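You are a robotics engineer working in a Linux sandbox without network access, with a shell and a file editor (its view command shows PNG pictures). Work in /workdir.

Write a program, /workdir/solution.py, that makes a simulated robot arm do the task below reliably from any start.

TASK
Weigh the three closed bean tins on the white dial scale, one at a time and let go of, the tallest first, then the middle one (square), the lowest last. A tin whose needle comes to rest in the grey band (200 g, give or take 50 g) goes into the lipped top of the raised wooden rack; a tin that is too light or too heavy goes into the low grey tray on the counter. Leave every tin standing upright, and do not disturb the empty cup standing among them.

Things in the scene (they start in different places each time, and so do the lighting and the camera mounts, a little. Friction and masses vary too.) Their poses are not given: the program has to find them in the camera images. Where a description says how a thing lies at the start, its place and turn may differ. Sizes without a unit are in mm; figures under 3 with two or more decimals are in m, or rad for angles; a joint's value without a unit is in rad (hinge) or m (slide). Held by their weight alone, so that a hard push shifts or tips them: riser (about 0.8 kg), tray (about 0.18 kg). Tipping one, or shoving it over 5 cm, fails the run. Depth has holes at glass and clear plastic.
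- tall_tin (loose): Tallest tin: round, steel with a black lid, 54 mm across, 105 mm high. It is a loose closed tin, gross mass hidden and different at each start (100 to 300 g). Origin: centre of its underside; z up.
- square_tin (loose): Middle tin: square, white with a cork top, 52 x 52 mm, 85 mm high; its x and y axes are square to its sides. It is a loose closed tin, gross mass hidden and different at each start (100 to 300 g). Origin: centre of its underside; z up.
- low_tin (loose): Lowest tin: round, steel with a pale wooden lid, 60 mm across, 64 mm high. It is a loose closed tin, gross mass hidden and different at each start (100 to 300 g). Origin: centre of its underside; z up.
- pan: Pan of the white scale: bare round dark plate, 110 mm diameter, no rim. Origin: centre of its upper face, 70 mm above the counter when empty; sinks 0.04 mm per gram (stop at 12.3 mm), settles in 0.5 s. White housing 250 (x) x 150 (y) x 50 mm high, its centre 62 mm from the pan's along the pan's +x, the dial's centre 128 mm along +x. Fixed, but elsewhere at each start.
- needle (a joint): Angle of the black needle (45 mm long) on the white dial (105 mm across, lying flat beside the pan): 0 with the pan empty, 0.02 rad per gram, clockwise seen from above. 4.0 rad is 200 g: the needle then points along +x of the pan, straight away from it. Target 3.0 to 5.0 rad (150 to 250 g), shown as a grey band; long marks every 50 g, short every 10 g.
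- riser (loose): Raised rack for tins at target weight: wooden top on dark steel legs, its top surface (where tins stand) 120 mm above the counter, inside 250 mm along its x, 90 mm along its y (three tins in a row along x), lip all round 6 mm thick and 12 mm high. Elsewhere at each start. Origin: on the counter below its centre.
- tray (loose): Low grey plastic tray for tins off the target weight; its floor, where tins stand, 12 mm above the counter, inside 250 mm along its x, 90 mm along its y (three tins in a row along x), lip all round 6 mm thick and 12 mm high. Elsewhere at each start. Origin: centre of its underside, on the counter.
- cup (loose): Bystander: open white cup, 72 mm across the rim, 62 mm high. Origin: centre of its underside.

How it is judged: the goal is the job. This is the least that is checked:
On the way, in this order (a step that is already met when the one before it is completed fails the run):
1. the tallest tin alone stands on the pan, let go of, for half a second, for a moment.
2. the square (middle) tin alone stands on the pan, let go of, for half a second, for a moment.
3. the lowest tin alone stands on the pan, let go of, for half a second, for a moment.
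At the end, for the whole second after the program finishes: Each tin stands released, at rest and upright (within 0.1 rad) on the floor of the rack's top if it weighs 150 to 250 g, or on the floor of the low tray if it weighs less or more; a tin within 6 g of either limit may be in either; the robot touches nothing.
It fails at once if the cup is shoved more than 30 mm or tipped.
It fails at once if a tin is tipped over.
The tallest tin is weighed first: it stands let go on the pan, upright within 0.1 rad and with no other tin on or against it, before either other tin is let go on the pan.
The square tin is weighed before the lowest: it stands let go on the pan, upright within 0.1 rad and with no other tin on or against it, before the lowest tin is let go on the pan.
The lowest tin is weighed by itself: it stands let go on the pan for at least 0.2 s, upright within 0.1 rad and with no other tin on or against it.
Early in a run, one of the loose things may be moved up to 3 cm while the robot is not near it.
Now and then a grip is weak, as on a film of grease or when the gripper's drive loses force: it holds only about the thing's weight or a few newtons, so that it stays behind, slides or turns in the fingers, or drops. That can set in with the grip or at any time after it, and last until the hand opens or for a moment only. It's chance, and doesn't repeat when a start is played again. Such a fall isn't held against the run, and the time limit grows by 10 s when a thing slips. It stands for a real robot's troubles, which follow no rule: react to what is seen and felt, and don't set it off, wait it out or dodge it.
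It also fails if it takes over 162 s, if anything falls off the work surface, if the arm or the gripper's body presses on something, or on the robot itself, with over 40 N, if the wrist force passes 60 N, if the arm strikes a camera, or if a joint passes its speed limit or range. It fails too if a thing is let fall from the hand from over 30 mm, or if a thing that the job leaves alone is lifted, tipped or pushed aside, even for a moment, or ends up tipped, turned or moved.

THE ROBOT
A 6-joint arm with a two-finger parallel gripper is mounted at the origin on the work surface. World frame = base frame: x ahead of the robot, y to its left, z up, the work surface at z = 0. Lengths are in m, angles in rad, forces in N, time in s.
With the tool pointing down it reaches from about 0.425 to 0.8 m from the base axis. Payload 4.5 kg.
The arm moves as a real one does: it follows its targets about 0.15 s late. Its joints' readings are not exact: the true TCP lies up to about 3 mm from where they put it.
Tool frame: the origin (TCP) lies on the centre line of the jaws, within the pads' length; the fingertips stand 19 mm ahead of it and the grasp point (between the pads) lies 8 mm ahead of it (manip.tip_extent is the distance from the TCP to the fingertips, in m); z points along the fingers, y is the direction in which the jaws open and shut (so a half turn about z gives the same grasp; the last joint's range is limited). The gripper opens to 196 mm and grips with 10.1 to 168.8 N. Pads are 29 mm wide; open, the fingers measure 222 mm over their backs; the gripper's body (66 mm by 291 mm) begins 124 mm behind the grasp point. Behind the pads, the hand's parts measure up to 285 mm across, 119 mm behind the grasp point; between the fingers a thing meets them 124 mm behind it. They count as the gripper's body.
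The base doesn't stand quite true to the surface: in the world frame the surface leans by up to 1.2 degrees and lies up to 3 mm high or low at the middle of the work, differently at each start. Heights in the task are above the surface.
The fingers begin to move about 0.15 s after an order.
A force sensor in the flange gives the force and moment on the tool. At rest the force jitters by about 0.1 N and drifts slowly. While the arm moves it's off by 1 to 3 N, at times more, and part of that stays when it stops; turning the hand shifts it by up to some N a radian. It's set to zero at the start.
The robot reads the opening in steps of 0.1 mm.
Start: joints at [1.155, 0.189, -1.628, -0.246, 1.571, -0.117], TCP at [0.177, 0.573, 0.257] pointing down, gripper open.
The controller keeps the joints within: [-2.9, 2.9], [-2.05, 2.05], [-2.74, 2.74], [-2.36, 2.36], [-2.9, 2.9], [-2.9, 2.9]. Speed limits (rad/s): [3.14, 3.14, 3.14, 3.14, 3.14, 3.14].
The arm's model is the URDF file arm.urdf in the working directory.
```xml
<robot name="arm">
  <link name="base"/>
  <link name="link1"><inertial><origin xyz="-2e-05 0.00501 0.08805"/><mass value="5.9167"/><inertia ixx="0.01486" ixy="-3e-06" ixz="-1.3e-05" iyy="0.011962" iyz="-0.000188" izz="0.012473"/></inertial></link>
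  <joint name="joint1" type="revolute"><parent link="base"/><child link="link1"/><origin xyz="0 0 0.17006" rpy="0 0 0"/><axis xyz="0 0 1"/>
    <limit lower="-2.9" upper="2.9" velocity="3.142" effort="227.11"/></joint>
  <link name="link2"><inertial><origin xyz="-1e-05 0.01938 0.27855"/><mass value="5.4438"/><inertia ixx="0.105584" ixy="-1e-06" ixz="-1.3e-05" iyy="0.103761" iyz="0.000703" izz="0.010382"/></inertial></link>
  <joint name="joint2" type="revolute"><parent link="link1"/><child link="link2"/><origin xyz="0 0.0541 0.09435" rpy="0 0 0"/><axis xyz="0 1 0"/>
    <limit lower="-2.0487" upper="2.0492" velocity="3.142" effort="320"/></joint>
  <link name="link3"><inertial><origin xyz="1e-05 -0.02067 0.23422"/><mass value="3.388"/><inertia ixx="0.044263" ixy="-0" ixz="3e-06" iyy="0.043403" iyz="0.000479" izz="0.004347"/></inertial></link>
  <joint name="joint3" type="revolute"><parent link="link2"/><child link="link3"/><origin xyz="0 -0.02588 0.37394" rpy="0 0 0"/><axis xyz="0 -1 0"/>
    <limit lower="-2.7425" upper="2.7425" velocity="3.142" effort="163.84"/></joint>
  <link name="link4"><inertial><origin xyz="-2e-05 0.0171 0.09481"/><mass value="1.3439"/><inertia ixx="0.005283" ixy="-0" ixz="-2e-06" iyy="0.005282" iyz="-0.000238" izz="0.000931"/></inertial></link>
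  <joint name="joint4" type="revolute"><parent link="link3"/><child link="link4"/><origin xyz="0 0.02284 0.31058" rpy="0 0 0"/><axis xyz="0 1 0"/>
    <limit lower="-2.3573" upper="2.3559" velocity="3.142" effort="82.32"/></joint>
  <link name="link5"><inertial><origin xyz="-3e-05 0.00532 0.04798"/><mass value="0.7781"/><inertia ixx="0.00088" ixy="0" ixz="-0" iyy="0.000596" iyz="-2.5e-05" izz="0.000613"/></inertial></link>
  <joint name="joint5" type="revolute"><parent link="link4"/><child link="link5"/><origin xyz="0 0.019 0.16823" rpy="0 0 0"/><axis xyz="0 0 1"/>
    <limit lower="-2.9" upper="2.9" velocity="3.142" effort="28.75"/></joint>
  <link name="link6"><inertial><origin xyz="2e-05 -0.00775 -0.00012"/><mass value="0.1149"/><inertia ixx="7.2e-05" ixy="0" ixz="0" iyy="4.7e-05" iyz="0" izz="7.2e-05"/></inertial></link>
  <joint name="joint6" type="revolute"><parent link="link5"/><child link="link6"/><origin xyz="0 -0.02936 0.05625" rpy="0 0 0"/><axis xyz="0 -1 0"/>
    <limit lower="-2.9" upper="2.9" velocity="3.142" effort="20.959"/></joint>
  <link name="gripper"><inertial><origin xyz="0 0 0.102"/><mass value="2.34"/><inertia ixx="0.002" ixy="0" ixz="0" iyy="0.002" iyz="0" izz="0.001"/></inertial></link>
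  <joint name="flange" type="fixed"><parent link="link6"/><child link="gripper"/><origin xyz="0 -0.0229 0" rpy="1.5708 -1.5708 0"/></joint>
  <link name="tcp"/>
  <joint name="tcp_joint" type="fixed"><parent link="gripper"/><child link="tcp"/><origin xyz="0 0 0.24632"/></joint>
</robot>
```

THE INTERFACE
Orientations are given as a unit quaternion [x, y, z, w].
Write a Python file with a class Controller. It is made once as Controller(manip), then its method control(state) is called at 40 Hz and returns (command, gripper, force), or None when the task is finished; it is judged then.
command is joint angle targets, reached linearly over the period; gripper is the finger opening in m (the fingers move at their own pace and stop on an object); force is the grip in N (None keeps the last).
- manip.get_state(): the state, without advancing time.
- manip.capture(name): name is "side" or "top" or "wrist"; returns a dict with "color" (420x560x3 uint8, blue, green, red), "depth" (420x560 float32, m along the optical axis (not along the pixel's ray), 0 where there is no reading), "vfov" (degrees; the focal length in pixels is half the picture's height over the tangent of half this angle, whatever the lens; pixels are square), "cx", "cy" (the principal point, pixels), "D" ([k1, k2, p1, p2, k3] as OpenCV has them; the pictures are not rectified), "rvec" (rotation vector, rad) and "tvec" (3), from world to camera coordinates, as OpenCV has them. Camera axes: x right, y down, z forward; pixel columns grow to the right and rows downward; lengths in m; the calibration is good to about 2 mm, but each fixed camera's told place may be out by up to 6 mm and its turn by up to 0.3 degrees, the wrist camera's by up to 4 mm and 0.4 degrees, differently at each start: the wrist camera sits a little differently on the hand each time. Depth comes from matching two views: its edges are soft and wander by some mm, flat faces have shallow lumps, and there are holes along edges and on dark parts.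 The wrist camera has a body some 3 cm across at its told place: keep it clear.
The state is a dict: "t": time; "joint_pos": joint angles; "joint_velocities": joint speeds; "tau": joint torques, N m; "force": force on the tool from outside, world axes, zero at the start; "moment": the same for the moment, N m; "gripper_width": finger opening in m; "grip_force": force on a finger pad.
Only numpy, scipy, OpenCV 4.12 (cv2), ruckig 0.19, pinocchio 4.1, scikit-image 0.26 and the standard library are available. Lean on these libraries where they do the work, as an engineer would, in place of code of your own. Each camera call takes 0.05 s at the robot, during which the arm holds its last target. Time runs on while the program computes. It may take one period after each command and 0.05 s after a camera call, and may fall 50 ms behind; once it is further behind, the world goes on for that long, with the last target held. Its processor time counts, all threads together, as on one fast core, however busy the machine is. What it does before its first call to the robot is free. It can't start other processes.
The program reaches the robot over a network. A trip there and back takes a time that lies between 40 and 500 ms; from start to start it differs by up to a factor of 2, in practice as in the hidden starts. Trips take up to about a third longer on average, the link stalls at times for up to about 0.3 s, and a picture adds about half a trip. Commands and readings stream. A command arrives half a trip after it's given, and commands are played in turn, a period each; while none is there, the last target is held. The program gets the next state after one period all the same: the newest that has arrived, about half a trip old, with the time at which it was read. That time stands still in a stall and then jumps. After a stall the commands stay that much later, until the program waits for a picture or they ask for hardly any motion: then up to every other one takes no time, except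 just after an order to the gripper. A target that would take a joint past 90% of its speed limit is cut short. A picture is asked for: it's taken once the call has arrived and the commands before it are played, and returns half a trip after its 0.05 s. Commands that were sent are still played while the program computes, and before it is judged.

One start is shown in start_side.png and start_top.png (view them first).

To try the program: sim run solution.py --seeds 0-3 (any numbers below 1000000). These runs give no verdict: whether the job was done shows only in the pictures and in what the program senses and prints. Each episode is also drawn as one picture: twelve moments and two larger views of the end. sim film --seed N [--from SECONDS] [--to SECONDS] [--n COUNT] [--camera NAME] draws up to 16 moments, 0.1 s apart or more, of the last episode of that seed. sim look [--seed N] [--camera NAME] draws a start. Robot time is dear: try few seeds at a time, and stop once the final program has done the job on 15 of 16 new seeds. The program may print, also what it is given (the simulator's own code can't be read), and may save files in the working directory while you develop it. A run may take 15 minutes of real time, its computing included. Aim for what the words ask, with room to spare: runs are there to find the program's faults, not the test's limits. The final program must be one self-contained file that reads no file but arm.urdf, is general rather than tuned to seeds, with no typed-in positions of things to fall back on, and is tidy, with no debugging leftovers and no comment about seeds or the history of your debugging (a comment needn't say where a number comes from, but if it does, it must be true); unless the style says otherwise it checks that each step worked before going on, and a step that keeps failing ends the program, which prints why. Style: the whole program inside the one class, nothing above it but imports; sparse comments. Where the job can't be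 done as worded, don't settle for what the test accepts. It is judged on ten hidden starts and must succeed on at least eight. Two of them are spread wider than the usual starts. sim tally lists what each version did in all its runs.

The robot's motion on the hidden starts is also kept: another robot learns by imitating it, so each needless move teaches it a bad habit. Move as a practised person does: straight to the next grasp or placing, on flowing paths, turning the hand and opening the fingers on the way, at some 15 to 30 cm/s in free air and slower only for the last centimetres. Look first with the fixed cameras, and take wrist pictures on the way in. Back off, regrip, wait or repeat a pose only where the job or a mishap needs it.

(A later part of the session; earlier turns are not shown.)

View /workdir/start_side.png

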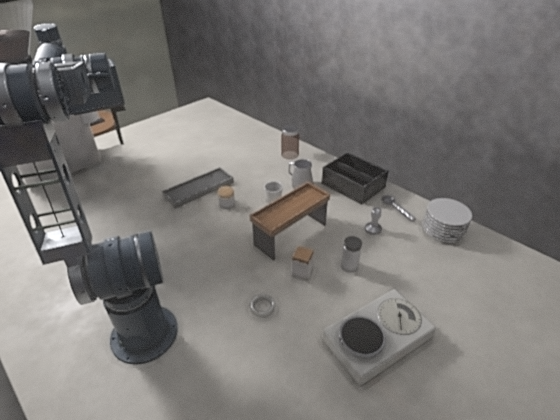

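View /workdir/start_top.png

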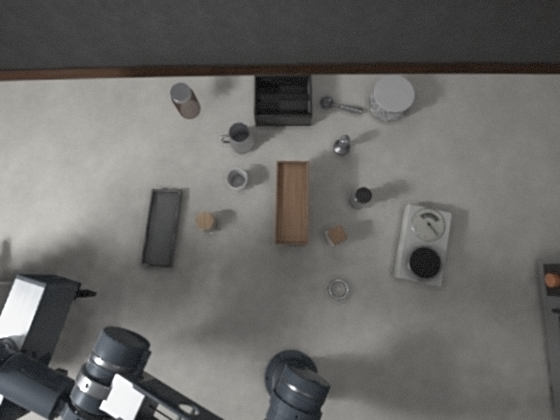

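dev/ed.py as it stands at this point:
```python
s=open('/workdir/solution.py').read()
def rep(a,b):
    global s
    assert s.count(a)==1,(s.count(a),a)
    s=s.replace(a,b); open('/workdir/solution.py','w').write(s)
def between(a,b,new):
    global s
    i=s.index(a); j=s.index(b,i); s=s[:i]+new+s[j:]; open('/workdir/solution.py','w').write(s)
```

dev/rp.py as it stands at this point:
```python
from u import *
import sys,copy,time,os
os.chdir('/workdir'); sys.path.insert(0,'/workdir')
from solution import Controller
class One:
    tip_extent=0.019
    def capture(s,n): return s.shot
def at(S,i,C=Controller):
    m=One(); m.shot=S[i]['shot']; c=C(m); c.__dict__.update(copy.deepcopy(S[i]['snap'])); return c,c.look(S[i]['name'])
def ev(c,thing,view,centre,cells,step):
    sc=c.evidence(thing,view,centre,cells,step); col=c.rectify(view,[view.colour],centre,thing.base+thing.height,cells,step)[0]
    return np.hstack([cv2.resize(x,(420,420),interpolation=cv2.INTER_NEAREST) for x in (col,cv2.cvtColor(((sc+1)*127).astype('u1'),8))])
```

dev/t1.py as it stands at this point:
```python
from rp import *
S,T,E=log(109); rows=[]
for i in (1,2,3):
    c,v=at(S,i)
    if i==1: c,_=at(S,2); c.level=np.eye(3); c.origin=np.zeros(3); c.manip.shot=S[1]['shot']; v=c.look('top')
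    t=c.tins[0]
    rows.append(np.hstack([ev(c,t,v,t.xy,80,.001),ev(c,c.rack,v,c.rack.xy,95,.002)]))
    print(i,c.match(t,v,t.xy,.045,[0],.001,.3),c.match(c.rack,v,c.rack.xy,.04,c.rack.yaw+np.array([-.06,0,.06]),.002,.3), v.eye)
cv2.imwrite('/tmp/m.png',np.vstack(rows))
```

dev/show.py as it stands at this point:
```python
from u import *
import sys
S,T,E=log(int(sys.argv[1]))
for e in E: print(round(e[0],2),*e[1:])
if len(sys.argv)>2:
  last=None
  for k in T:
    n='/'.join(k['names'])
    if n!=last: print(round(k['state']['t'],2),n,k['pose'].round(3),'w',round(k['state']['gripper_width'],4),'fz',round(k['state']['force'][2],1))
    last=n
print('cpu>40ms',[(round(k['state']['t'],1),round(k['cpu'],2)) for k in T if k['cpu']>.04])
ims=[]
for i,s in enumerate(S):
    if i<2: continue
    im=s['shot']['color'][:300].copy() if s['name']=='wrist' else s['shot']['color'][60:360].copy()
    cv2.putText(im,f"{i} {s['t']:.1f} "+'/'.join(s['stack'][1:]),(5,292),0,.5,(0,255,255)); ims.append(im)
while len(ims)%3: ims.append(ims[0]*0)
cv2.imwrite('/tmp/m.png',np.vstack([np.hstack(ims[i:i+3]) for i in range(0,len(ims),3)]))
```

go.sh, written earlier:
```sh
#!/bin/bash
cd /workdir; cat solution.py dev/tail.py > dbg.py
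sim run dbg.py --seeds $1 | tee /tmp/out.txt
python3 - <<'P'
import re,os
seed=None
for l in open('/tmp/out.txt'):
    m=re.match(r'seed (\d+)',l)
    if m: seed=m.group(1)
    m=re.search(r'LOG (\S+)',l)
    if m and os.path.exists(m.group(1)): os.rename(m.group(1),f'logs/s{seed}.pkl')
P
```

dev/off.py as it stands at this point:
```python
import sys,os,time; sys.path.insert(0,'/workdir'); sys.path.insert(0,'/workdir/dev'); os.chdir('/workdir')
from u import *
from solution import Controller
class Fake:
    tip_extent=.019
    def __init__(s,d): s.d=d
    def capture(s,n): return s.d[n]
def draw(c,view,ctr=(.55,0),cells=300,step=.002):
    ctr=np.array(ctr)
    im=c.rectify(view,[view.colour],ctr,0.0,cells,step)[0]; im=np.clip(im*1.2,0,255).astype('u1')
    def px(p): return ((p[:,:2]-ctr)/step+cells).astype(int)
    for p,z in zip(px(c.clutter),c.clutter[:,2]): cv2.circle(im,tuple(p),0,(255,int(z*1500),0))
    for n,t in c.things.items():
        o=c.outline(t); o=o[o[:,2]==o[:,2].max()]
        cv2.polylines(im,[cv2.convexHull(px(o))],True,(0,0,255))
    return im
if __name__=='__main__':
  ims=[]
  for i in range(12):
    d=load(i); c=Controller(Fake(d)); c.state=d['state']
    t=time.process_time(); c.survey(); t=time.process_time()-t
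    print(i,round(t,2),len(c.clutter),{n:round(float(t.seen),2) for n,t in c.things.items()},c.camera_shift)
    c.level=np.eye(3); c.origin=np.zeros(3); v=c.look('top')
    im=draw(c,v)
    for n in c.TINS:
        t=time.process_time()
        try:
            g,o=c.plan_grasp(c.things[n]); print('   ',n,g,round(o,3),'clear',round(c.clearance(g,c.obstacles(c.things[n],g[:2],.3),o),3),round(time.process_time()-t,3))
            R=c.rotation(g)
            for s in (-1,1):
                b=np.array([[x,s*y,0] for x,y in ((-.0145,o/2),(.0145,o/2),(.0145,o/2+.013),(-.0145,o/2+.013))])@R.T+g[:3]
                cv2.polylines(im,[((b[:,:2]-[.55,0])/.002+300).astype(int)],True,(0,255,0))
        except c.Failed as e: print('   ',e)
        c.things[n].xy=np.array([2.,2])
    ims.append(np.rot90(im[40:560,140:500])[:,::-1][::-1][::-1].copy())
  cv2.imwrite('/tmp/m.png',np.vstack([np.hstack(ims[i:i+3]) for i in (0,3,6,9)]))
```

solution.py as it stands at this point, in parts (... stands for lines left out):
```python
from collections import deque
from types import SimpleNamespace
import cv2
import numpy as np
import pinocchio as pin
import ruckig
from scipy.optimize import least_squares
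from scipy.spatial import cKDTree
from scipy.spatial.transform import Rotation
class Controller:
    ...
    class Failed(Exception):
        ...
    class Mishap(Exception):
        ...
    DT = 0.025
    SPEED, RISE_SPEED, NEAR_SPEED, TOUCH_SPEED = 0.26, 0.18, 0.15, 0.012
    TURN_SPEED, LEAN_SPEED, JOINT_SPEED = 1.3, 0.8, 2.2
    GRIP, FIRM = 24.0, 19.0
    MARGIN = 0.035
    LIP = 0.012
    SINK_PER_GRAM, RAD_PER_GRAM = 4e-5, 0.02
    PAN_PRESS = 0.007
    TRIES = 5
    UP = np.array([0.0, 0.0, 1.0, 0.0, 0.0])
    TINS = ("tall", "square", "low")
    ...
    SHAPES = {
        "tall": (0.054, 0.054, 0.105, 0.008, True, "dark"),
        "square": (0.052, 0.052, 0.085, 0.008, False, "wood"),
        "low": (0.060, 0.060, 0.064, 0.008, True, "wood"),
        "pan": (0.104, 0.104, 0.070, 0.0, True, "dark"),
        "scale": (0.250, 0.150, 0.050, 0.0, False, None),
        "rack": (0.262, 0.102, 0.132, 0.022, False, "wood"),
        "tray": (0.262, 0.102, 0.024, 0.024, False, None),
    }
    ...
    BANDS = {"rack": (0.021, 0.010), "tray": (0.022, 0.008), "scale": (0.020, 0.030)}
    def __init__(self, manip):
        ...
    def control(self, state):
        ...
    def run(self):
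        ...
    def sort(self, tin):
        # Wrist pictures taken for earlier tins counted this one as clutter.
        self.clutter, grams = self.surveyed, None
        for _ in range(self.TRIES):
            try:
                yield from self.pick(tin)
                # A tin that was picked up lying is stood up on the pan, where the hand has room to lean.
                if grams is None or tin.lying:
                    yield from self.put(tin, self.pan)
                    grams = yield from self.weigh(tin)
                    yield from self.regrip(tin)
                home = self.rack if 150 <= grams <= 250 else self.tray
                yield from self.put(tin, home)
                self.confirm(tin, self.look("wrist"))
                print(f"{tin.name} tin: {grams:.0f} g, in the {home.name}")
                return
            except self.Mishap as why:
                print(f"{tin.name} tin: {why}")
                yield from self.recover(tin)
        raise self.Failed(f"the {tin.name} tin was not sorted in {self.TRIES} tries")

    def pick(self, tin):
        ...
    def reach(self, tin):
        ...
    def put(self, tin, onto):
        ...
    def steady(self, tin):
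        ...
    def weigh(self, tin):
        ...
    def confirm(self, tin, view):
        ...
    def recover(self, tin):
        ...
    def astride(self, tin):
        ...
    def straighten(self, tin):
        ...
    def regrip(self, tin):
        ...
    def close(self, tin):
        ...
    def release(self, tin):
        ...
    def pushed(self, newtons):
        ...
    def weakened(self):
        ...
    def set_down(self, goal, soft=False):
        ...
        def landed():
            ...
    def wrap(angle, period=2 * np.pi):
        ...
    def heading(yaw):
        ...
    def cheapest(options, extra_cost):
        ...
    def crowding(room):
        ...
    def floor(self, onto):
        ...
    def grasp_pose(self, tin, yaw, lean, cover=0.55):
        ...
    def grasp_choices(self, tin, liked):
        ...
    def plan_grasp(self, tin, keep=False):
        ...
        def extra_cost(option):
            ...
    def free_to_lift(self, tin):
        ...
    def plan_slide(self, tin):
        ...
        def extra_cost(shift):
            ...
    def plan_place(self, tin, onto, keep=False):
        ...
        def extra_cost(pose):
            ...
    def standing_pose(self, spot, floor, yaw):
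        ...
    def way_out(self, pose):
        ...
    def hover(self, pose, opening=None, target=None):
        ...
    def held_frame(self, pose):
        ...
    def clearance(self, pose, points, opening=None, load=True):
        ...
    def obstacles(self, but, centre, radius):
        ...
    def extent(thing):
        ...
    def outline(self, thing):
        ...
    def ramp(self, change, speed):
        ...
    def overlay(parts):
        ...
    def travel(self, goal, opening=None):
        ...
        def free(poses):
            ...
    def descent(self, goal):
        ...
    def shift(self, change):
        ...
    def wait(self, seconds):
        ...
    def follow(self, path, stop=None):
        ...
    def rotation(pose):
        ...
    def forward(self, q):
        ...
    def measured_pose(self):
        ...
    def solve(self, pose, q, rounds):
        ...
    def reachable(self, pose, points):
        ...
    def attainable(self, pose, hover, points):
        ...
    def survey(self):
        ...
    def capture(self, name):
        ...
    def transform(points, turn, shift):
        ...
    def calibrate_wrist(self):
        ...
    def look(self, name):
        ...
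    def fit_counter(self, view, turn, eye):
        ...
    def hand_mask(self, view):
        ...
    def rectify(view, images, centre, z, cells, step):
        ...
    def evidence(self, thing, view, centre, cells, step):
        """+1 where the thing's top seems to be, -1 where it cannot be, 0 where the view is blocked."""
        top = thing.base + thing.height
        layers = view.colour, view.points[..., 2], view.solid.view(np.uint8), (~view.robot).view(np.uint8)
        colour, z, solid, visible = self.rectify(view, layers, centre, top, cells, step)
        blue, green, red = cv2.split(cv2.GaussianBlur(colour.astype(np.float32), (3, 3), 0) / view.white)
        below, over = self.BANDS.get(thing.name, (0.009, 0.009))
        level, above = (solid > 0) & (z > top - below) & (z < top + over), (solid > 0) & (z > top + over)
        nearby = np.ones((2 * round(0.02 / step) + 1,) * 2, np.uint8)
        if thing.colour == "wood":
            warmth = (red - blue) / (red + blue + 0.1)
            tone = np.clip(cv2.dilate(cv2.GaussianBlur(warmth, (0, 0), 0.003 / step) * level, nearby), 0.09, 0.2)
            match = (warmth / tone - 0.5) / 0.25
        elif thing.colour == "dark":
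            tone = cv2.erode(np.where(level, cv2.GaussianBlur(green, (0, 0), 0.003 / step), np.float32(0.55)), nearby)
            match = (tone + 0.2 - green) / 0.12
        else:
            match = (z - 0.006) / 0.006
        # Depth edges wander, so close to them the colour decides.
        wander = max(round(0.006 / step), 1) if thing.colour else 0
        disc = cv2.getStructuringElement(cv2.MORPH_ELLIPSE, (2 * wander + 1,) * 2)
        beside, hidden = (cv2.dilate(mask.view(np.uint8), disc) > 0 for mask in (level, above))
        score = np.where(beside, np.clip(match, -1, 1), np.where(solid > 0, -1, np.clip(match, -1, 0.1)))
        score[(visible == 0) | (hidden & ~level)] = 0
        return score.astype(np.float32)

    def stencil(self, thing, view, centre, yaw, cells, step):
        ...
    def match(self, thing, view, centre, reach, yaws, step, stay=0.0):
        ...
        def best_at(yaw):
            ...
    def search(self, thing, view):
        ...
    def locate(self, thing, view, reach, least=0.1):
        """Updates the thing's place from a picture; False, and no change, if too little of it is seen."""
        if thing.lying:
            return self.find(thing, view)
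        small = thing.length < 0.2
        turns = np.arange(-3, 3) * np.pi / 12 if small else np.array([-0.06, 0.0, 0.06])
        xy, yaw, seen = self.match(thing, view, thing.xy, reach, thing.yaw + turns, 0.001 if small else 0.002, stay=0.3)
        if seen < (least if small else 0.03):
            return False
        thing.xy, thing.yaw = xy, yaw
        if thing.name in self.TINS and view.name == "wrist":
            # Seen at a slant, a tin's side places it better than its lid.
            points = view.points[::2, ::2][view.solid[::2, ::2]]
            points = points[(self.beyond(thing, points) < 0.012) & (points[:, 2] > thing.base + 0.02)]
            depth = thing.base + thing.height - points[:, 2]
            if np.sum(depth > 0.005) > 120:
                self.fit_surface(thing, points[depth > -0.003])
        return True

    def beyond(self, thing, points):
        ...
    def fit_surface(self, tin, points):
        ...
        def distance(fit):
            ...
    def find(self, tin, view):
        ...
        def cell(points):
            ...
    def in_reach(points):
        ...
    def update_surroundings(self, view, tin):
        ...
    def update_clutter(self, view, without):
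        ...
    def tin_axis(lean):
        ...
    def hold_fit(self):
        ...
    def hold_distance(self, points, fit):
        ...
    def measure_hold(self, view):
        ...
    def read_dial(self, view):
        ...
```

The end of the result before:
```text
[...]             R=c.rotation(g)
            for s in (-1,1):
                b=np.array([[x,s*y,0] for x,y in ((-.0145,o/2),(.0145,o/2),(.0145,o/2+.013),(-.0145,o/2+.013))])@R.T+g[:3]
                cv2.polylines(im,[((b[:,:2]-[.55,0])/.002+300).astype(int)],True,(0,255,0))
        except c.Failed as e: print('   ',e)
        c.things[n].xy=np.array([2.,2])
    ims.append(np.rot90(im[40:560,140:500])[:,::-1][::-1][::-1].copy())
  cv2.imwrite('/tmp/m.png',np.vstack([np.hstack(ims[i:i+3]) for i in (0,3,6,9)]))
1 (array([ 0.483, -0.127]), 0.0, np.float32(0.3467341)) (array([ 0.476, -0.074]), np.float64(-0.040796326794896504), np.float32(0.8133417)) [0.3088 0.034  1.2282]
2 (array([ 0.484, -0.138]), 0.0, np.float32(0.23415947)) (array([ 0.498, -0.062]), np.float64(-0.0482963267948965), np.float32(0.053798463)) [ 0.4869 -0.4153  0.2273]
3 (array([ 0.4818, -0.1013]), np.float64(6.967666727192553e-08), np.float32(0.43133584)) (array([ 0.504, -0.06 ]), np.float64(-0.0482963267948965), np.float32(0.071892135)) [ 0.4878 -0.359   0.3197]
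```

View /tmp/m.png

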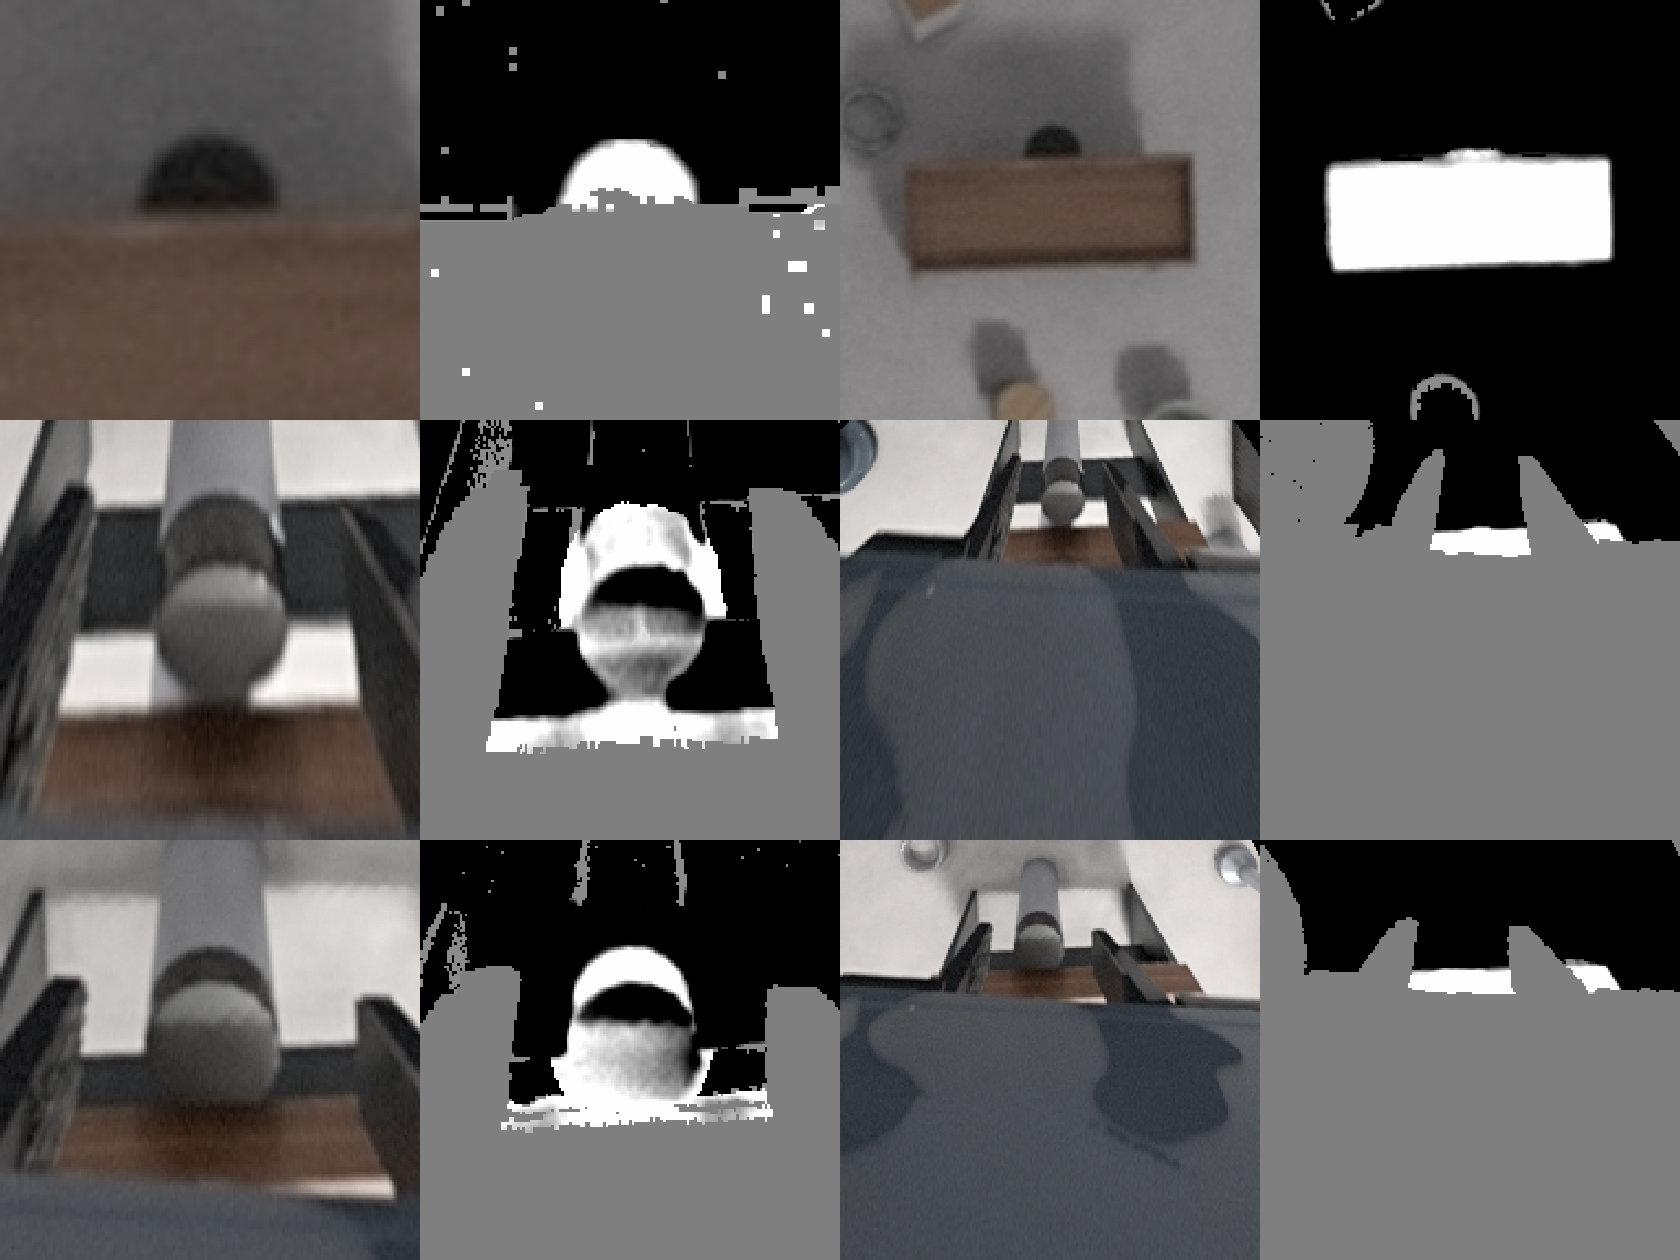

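```bash
cd /workdir/dev && cp ../solution.py old_sol.py && python3 - <<'EOF'
from ed import *
rep("""        beside, hidden = (cv2.dilate""", """        if thing.name in self.TINS and view.name == "wrist":
            # A lid seen at a slant may glare, so well inside its edges the depth decides.
            match[cv2.erode(level.view(np.uint8), disc) > 0] = 1
        beside, hidden = (cv2.dilate""")
EOF
cat > t2.py <<'EOF'
from rp import *
sys.path.insert(0,'/workdir/dev')
from old_sol import Controller as Old
import glob,re
rng=np.random.default_rng(0); n=0; bad={'old':0,'new':0}; tot=0
for f in sorted(glob.glob('/workdir/logs/s*.pkl')):
    seed=int(re.search(r's(\d+)\.pkl',f).group(1)); S,T,E=log(seed)
    for i,s in enumerate(S):
        if s['name']!='wrist' or i<2 or s['snap'].get('held') or 'recover' in s['stack']: continue
        try: c,v=at(S,i)
        except Exception as e: continue
        o=Old(c.manip)
        L=[e for e in E if e[1]=='locate' and abs(e[0]-s['t'])<1e-6 and e[2] in c.TINS]
        if not L: continue
        t0=c.things[L[0][2]]
        if getattr(t0,'lying',False): continue
        t0.lying=False
        res={}
        for k,C in (('old',o),('new',c)):
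            t=copy.deepcopy(t0); ok=C.locate(t,v,.045); res[k]=(ok,t.xy.copy(),t.yaw)
        d=np.linalg.norm(res['old'][1]-res['new'][1]); n+=1
        if d>.0015 or res['old'][0]!=res['new'][0]: print(seed,i,t0.name,s['stack'][1:],'lean %.2f'%c.pose[4],t0.xy,res['old'][:2],res['new'][:2])
        if 'reach' in s['stack']:
          for a in np.arange(4)*np.pi/2+rng.uniform(0,1.5):
            tot+=1
            for k,C in (('old',o),('new',c)):
                t=copy.deepcopy(t0); t.xy=res['new'][1]+.03*c.heading(a); ok=C.locate(t,v,.045); e=np.linalg.norm(t.xy-res['new'][1])
                if not ok or e>.004:
                    bad[k]+=1
                    if k=='new': print('   perturbed',seed,i,t0.name,ok,round(e,4),'lean %.2f'%c.pose[4])
print(n,tot,bad)
EOF
OMP_NUM_THREADS=1 OPENBLAS_NUM_THREADS=1 python3 t2.py; OMP_NUM_THREADS=1 python3 t1.py
```

View /tmp/m.png

```text
109 3 tall ['pick', 'reach', 'look'] lean 0.50 [ 0.4868 -0.1243] (True, array([ 0.4818, -0.1013])) (True, array([ 0.4867, -0.1238]))
   perturbed 35 8 square True 0.0044 lean 0.50
   perturbed 35 8 square True 0.0044 lean 0.50
129 144 {'old': 6, 'new': 2}
1 (array([ 0.483, -0.127]), 0.0, np.float32(0.3467341)) (array([ 0.476, -0.074]), np.float64(-0.040796326794896504), np.float32(0.8133417)) [0.3088 0.034  1.2282]
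2 (array([ 0.484, -0.138]), 0.0, np.float32(0.58162564)) (array([ 0.498, -0.062]), np.float64(-0.0482963267948965), np.float32(0.053798463)) [ 0.4869 -0.4153  0.2273]
3 (array([ 0.4858, -0.1223]), np.float64(6.967666727192553e-08), np.float32(0.6303929)) (array([ 0.504, -0.06 ]), np.float64(-0.0482963267948965), np.float32(0.071892135)) [ 0.4878 -0.359   0.3197]
```

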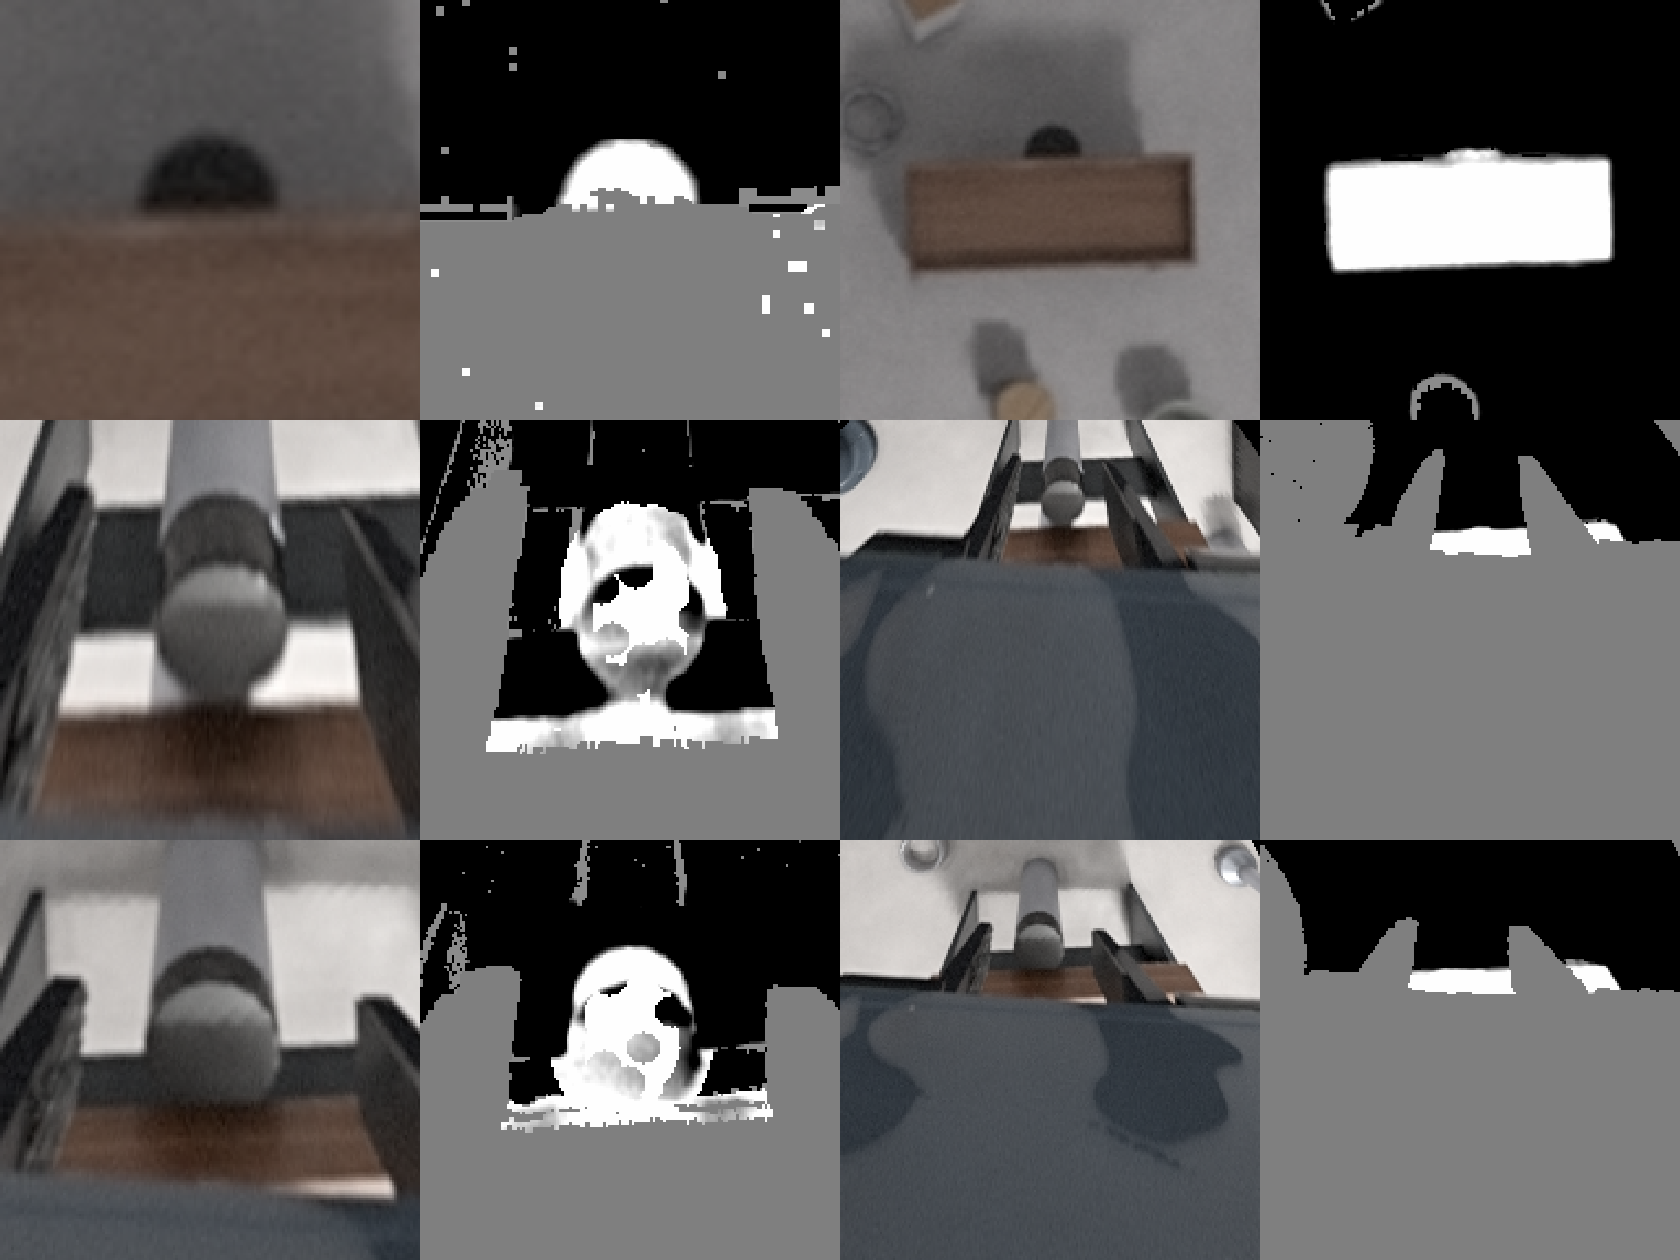

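```bash
cd /workdir/dev && python3 - <<'EOF'
from ed import *
rep("match[cv2.erode(level.view(np.uint8), disc) > 0] = 1","match[cv2.blur(level.astype(np.float32), disc.shape) > 0.85] = 1")
rep("{grams:.0f} g","{grams:.1f} g")
EOF
export OMP_NUM_THREADS=1 OPENBLAS_NUM_THREADS=1; python3 t2.py; python3 t1.py; cd ..; dev/go.sh 109; python3 dev/show.py 109 v
```

View /tmp/m.png

```text
109 3 tall ['pick', 'reach', 'look'] lean 0.50 [ 0.4868 -0.1243] (True, array([ 0.4818, -0.1013])) (True, array([ 0.4867, -0.1238]))
   perturbed 35 8 square True 0.0044 lean 0.50
   perturbed 35 8 square True 0.0044 lean 0.50
129 144 {'old': 6, 'new': 2}
1 (array([ 0.483, -0.127]), 0.0, np.float32(0.3467341)) (array([ 0.476, -0.074]), np.float64(-0.040796326794896504), np.float32(0.8133417)) [0.3088 0.034  1.2282]
2 (array([ 0.485, -0.136]), 0.0, np.float32(0.87093645)) (array([ 0.498, -0.062]), np.float64(-0.0482963267948965), np.float32(0.053798463)) [ 0.4869 -0.4153  0.2273]
3 (array([ 0.4858, -0.1223]), np.float64(6.967666727192553e-08), np.float32(0.8066108)) (array([ 0.504, -0.06 ]), np.float64(-0.0482963267948965), np.float32(0.071892135)) [ 0.4878 -0.359   0.3197]
seed 109: ran (53.14 s, 0.98 s of it while the program computed)
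  peaks (forces smoothed over 0.04 s; joint_speed as a share of its limit): {'wrist_N': 9.12, 'joint_speed': 0.3}
  printed:
    LOG logs/r1799228115736482813.pkl
    tall tin: 185.8 g, in the rack
    square tin: 270.1 g, in the tray
    low tin: 164.9 g, in the rack
    all three tins weighed and sorted
seed 109 drawn, picture: /workdir/pics/film_51_109.png
1 run
0.0 locate rack top True 0.0 [ 0.476  -0.074  -0.0408] moved [  0.  -2. -30.]
0.0 locate tray top True 0.0 [0.6    0.352  0.0042] moved [ 4.  0. 15.]
0.0 locate scale top True 0.0 [ 0.418  -0.448  -0.0908] moved [ -2.   0. -15.]
0.0 locate tall top True 0.0 [ 0.483 -0.127  0.   ] moved [-1. -3.  0.]
0.0 locate square top True 0.0 [ 0.367  -0.292  -0.4931] moved [ -1.    0.  -32.7]
0.0 locate low top True 0.0 [0.461 0.112 0.   ] moved [1. 0. 0.]
0.0 locate pan top True 0.0 [ 0.355 -0.45   0.   ] moved [-63.  -2.   0.]
0.0 grasp tall [ 0.482 -0.114  0.053 -1.504  0.85 ] 0.086
4.44 locate tall wrist True 0.0 [ 0.4866 -0.1244  0.    ] moved [3.6 2.6 0. ]
4.44 locate rack wrist True 0.0 [ 0.498  -0.062  -0.0483] moved [22.  12.  -7.5]
4.44 grasp tall [ 0.486 -0.116  0.049 -1.504  0.5  ] 0.076
5.58 locate tall wrist True 0.0 [ 0.4866 -0.1239 -0.    ] moved [-0.   0.6 -0. ]
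5.58 locate rack wrist True 0.0 [ 0.504  -0.06   -0.0483] moved [6. 2. 0.]
5.58 grasp tall [ 0.486 -0.115  0.049 -1.504  0.5  ] 0.086
8.13 hold [ 31.3  -0.   39.3 500. ] [ 30.9  -0.   39.4 500. ]
9.77 locate tall wrist True 0.0 [ 0.4672 -0.1505 -0.    ] moved [-0.9  1.6  0. ]
13.62 hold [-1.6  0.  47.   0. ] [-1.5  0.  47.1  0. ]
13.62 locate pan wrist True 0.0 [ 0.359  -0.439  -0.0908] moved [ 4. 11.  0.]
13.62 dial 312.3082099966711
16.21 dial 183.5336864433343
16.44 dial 183.97001875633288
16.44 locate tall wrist True 0.0 [ 0.358  -0.448  -1.5908] moved [-1. -9.  0.]
19.9 hold [ 7.5  0.  47.5  0. ] [-1.3  0.  47.4  0. ]
19.9 locate rack wrist True 0.0 [ 0.506  -0.056  -0.0483] moved [2. 4. 0.]
21.57 locate tall wrist True 0.0 [ 0.4307 -0.0521 -0.0483] moved [ 2.6  0.2 -0. ]
21.57 grasp square [ 0.367 -0.292  0.038 -0.493  0.   ] 0.084
23.88 locate square wrist True 0.0 [ 0.374  -0.284  -0.4931] moved [7. 8. 0.]
23.88 grasp square [ 0.374 -0.284  0.038 -0.493  0.   ] 0.084
27.03 hold [-0.   0.  38.3 -0. ] [-2.6  0.  38.8 -0. ]
27.03 locate pan wrist True 0.0 [ 0.358  -0.44   -0.0908] moved [-1. -1.  0.]
27.03 dial 313.1769551927852
29.16 dial 265.1852242570501
29.39 dial 267.36688582204306
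29.62 dial 268.6758827610388
29.85 dial 269.11221507403735
29.85 locate square wrist True 0.0 [ 0.358  -0.4429 -0.6183] moved [ -0.   -2.9 -27.5]
34.22 hold [-1.   0.  42.6 -0. ] [-1.9  0.  42.8 -0. ]
34.22 locate tray wrist True 0.0 [ 0.604   0.362  -0.0033] moved [ 4.  10.  -7.5]
36.05 locate square wrist True 0.0 [ 0.5275  0.3655 -0.0267] moved [  1.5   3.3 -23.4]
36.05 grasp low [0.461 0.112 0.029 0.477 0.   ] 0.092
38.01 locate low wrist True 0.0 [0.469 0.123 0.   ] moved [ 8. 11.  0.]
38.01 locate rack wrist True 0.0 [ 0.506  -0.054  -0.0483] moved [0. 2. 0.]
38.01 grasp low [0.469 0.123 0.029 0.476 0.   ] 0.092
43.33 hold [-0.   0.  28.8 -0. ] [-1.7  0.  29.1 -0. ]
43.33 locate pan wrist True 0.0 [ 0.357  -0.442  -0.0908] moved [-1. -2.  0.]
43.33 dial 313.9233963862181
45.66 dial 165.13407765370152
45.89 dial 164.69774534070294
45.89 locate low wrist True 0.0 [ 0.359  -0.442   0.4092] moved [2. 0. 0.]
48.87 hold [ 0.1  0.  28.8 -0. ] [-1.8  0.  28.7 -0. ]
48.87 locate rack wrist True 0.0 [ 0.508  -0.054  -0.0483] moved [2. 0. 0.]
50.5 locate low wrist True 0.0 [ 0.5959 -0.0578 -0.0483] moved [10.  0.  0.]
0.0 sort/pick/reach/travel/follow [ 0.178  0.567  0.249  1.272 -0.019] w 0.1965 fz 0.0
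5.58 sort/pick/reach/follow [ 0.489 -0.166  0.141 -1.504  0.501] w 0.086 fz 0.6
6.93 sort/pick/close/wait/follow [ 0.486 -0.115  0.049 -1.504  0.5  ] w 0.086 fz -0.5
7.4 sort/pick/shift/follow [ 0.486 -0.115  0.049 -1.504  0.5  ] w 0.0537 fz 2.4
8.13 sort/pick/release/wait/follow [ 0.468 -0.144  0.05  -1.504  0.5  ] w 0.0537 fz 4.4
8.67 sort/pick/straighten/shift/follow [ 0.468 -0.144  0.05  -1.504  0.5  ] w 0.0717 fz -0.6
9.77 sort/pick/regrip/close/wait/follow [ 0.468 -0.152  0.047 -1.504  0.   ] w 0.078 fz 1.2
10.3 sort/put/travel/follow [ 0.468 -0.152  0.047 -1.504  0.   ] w 0.0536 fz 0.6
13.62 sort/put/set_down/follow [ 0.355 -0.452  0.159 -1.342  0.   ] w 0.0536 fz -1.8
14.98 sort/put/release/wait/follow [ 0.359 -0.441  0.11  -1.591  0.   ] w 0.0536 fz 1.7
15.31 sort/weigh/wait/follow [ 0.359 -0.441  0.11  -1.591  0.   ] w 0.0705 fz 0.4
16.44 sort/regrip/close/wait/follow [ 0.359 -0.441  0.11  -1.591  0.   ] w 0.078 fz 0.5
16.98 sort/put/travel/follow [ 0.359 -0.441  0.11  -1.591  0.   ] w 0.0536 fz 0.5
19.9 sort/put/set_down/follow [ 0.419 -0.056  0.21  -0.05   0.   ] w 0.0536 fz -2.9
21.25 sort/put/release/wait/follow [ 0.429 -0.052  0.168 -0.048  0.   ] w 0.0536 fz 3.9
21.57 sort/pick/reach/travel/follow [ 0.429 -0.052  0.168 -0.048  0.   ] w 0.0705 fz -0.0
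23.88 sort/pick/reach/follow [ 0.367 -0.292  0.105 -0.493  0.   ] w 0.084 fz 0.3
24.91 sort/pick/close/wait/follow [ 0.374 -0.284  0.038 -0.493 -0.   ] w 0.084 fz -0.7
25.33 sort/put/travel/follow [ 0.374 -0.284  0.038 -0.493 -0.   ] w 0.0521 fz 1.3
27.03 sort/put/set_down/follow [ 0.359 -0.439  0.149 -0.591 -0.   ] w 0.0521 fz -2.0
27.93 sort/put/release/wait/follow [ 0.36  -0.441  0.102 -0.591 -0.   ] w 0.0521 fz 0.7
28.26 sort/weigh/wait/follow [ 0.36  -0.441  0.102 -0.591 -0.   ] w 0.0688 fz 0.8
29.85 sort/regrip/close/wait/follow [ 0.36  -0.441  0.102 -0.591 -0.   ] w 0.076 fz 0.7
30.37 sort/put/travel/follow [ 0.36  -0.441  0.102 -0.591 -0.   ] w 0.0521 fz 0.4
34.22 sort/put/set_down/follow [ 0.523  0.351  0.096  0.004 -0.   ] w 0.0521 fz -2.7
35.73 sort/put/release/wait/follow [ 0.528  0.362  0.055 -0.003 -0.   ] w 0.0521 fz 7.4
36.05 sort/pick/reach/travel/follow [ 0.528  0.362  0.055 -0.003 -0.   ] w 0.0688 fz 0.7
38.01 sort/pick/reach/follow [ 0.461  0.113  0.085  0.476 -0.   ] w 0.092 fz -1.0
39.08 sort/pick/close/wait/follow [ 0.469  0.123  0.029  0.476 -0.   ] w 0.092 fz -0.9
39.55 sort/put/travel/follow [ 0.469  0.123  0.029  0.476 -0.   ] w 0.0595 fz 1.8
43.33 sort/put/set_down/follow [ 0.358 -0.44   0.142  0.409 -0.   ] w 0.0595 fz -1.7
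44.43 sort/put/release/wait/follow [ 0.359 -0.441  0.092  0.409 -0.   ] w 0.0595 fz 1.1
44.76 sort/weigh/wait/follow [ 0.359 -0.441  0.092  0.409 -0.   ] w 0.0764 fz 0.2
45.89 sort/regrip/close/wait/follow [ 0.359 -0.441  0.092  0.409 -0.   ] w 0.084 fz 0.1
46.41 sort/put/travel/follow [ 0.359 -0.441  0.092  0.409 -0.   ] w 0.0596 fz -0.2
48.87 sort/put/set_down/follow [ 0.584 -0.058  0.191 -0.048 -0.   ] w 0.0596 fz -1.4
50.17 sort/put/release/wait/follow [ 0.588 -0.058  0.149 -0.048 -0.   ] w 0.0596 fz 2.9
50.5 shift/follow [ 0.588 -0.058  0.149 -0.048 -0.   ] w 0.0764 fz 1.0
51.58 wait/follow [ 0.588 -0.058  0.219 -0.048 -0.   ] w 0.084 fz 0.7
51.78  [ 0.588 -0.058  0.219 -0.048 -0.   ] w 0.084 fz -0.2
cpu>40ms [(0.0, 0.76), (4.4, 0.33), (5.6, 0.19), (7.4, 0.07), (8.1, 0.07), (9.8, 0.06), (10.3, 0.11), (13.6, 0.11), (16.4, 0.07), (17.0, 0.05), (19.9, 0.18), (21.6, 0.12), (23.9, 0.11), (27.0, 0.11), (29.2, 0.05), (29.9, 0.14), (30.4, 0.08), (34.2, 0.17), (36.0, 0.11), (38.0, 0.14), (39.5, 0.08), (43.3, 0.1), (48.9, 0.16), (50.5, 0.07)]
```

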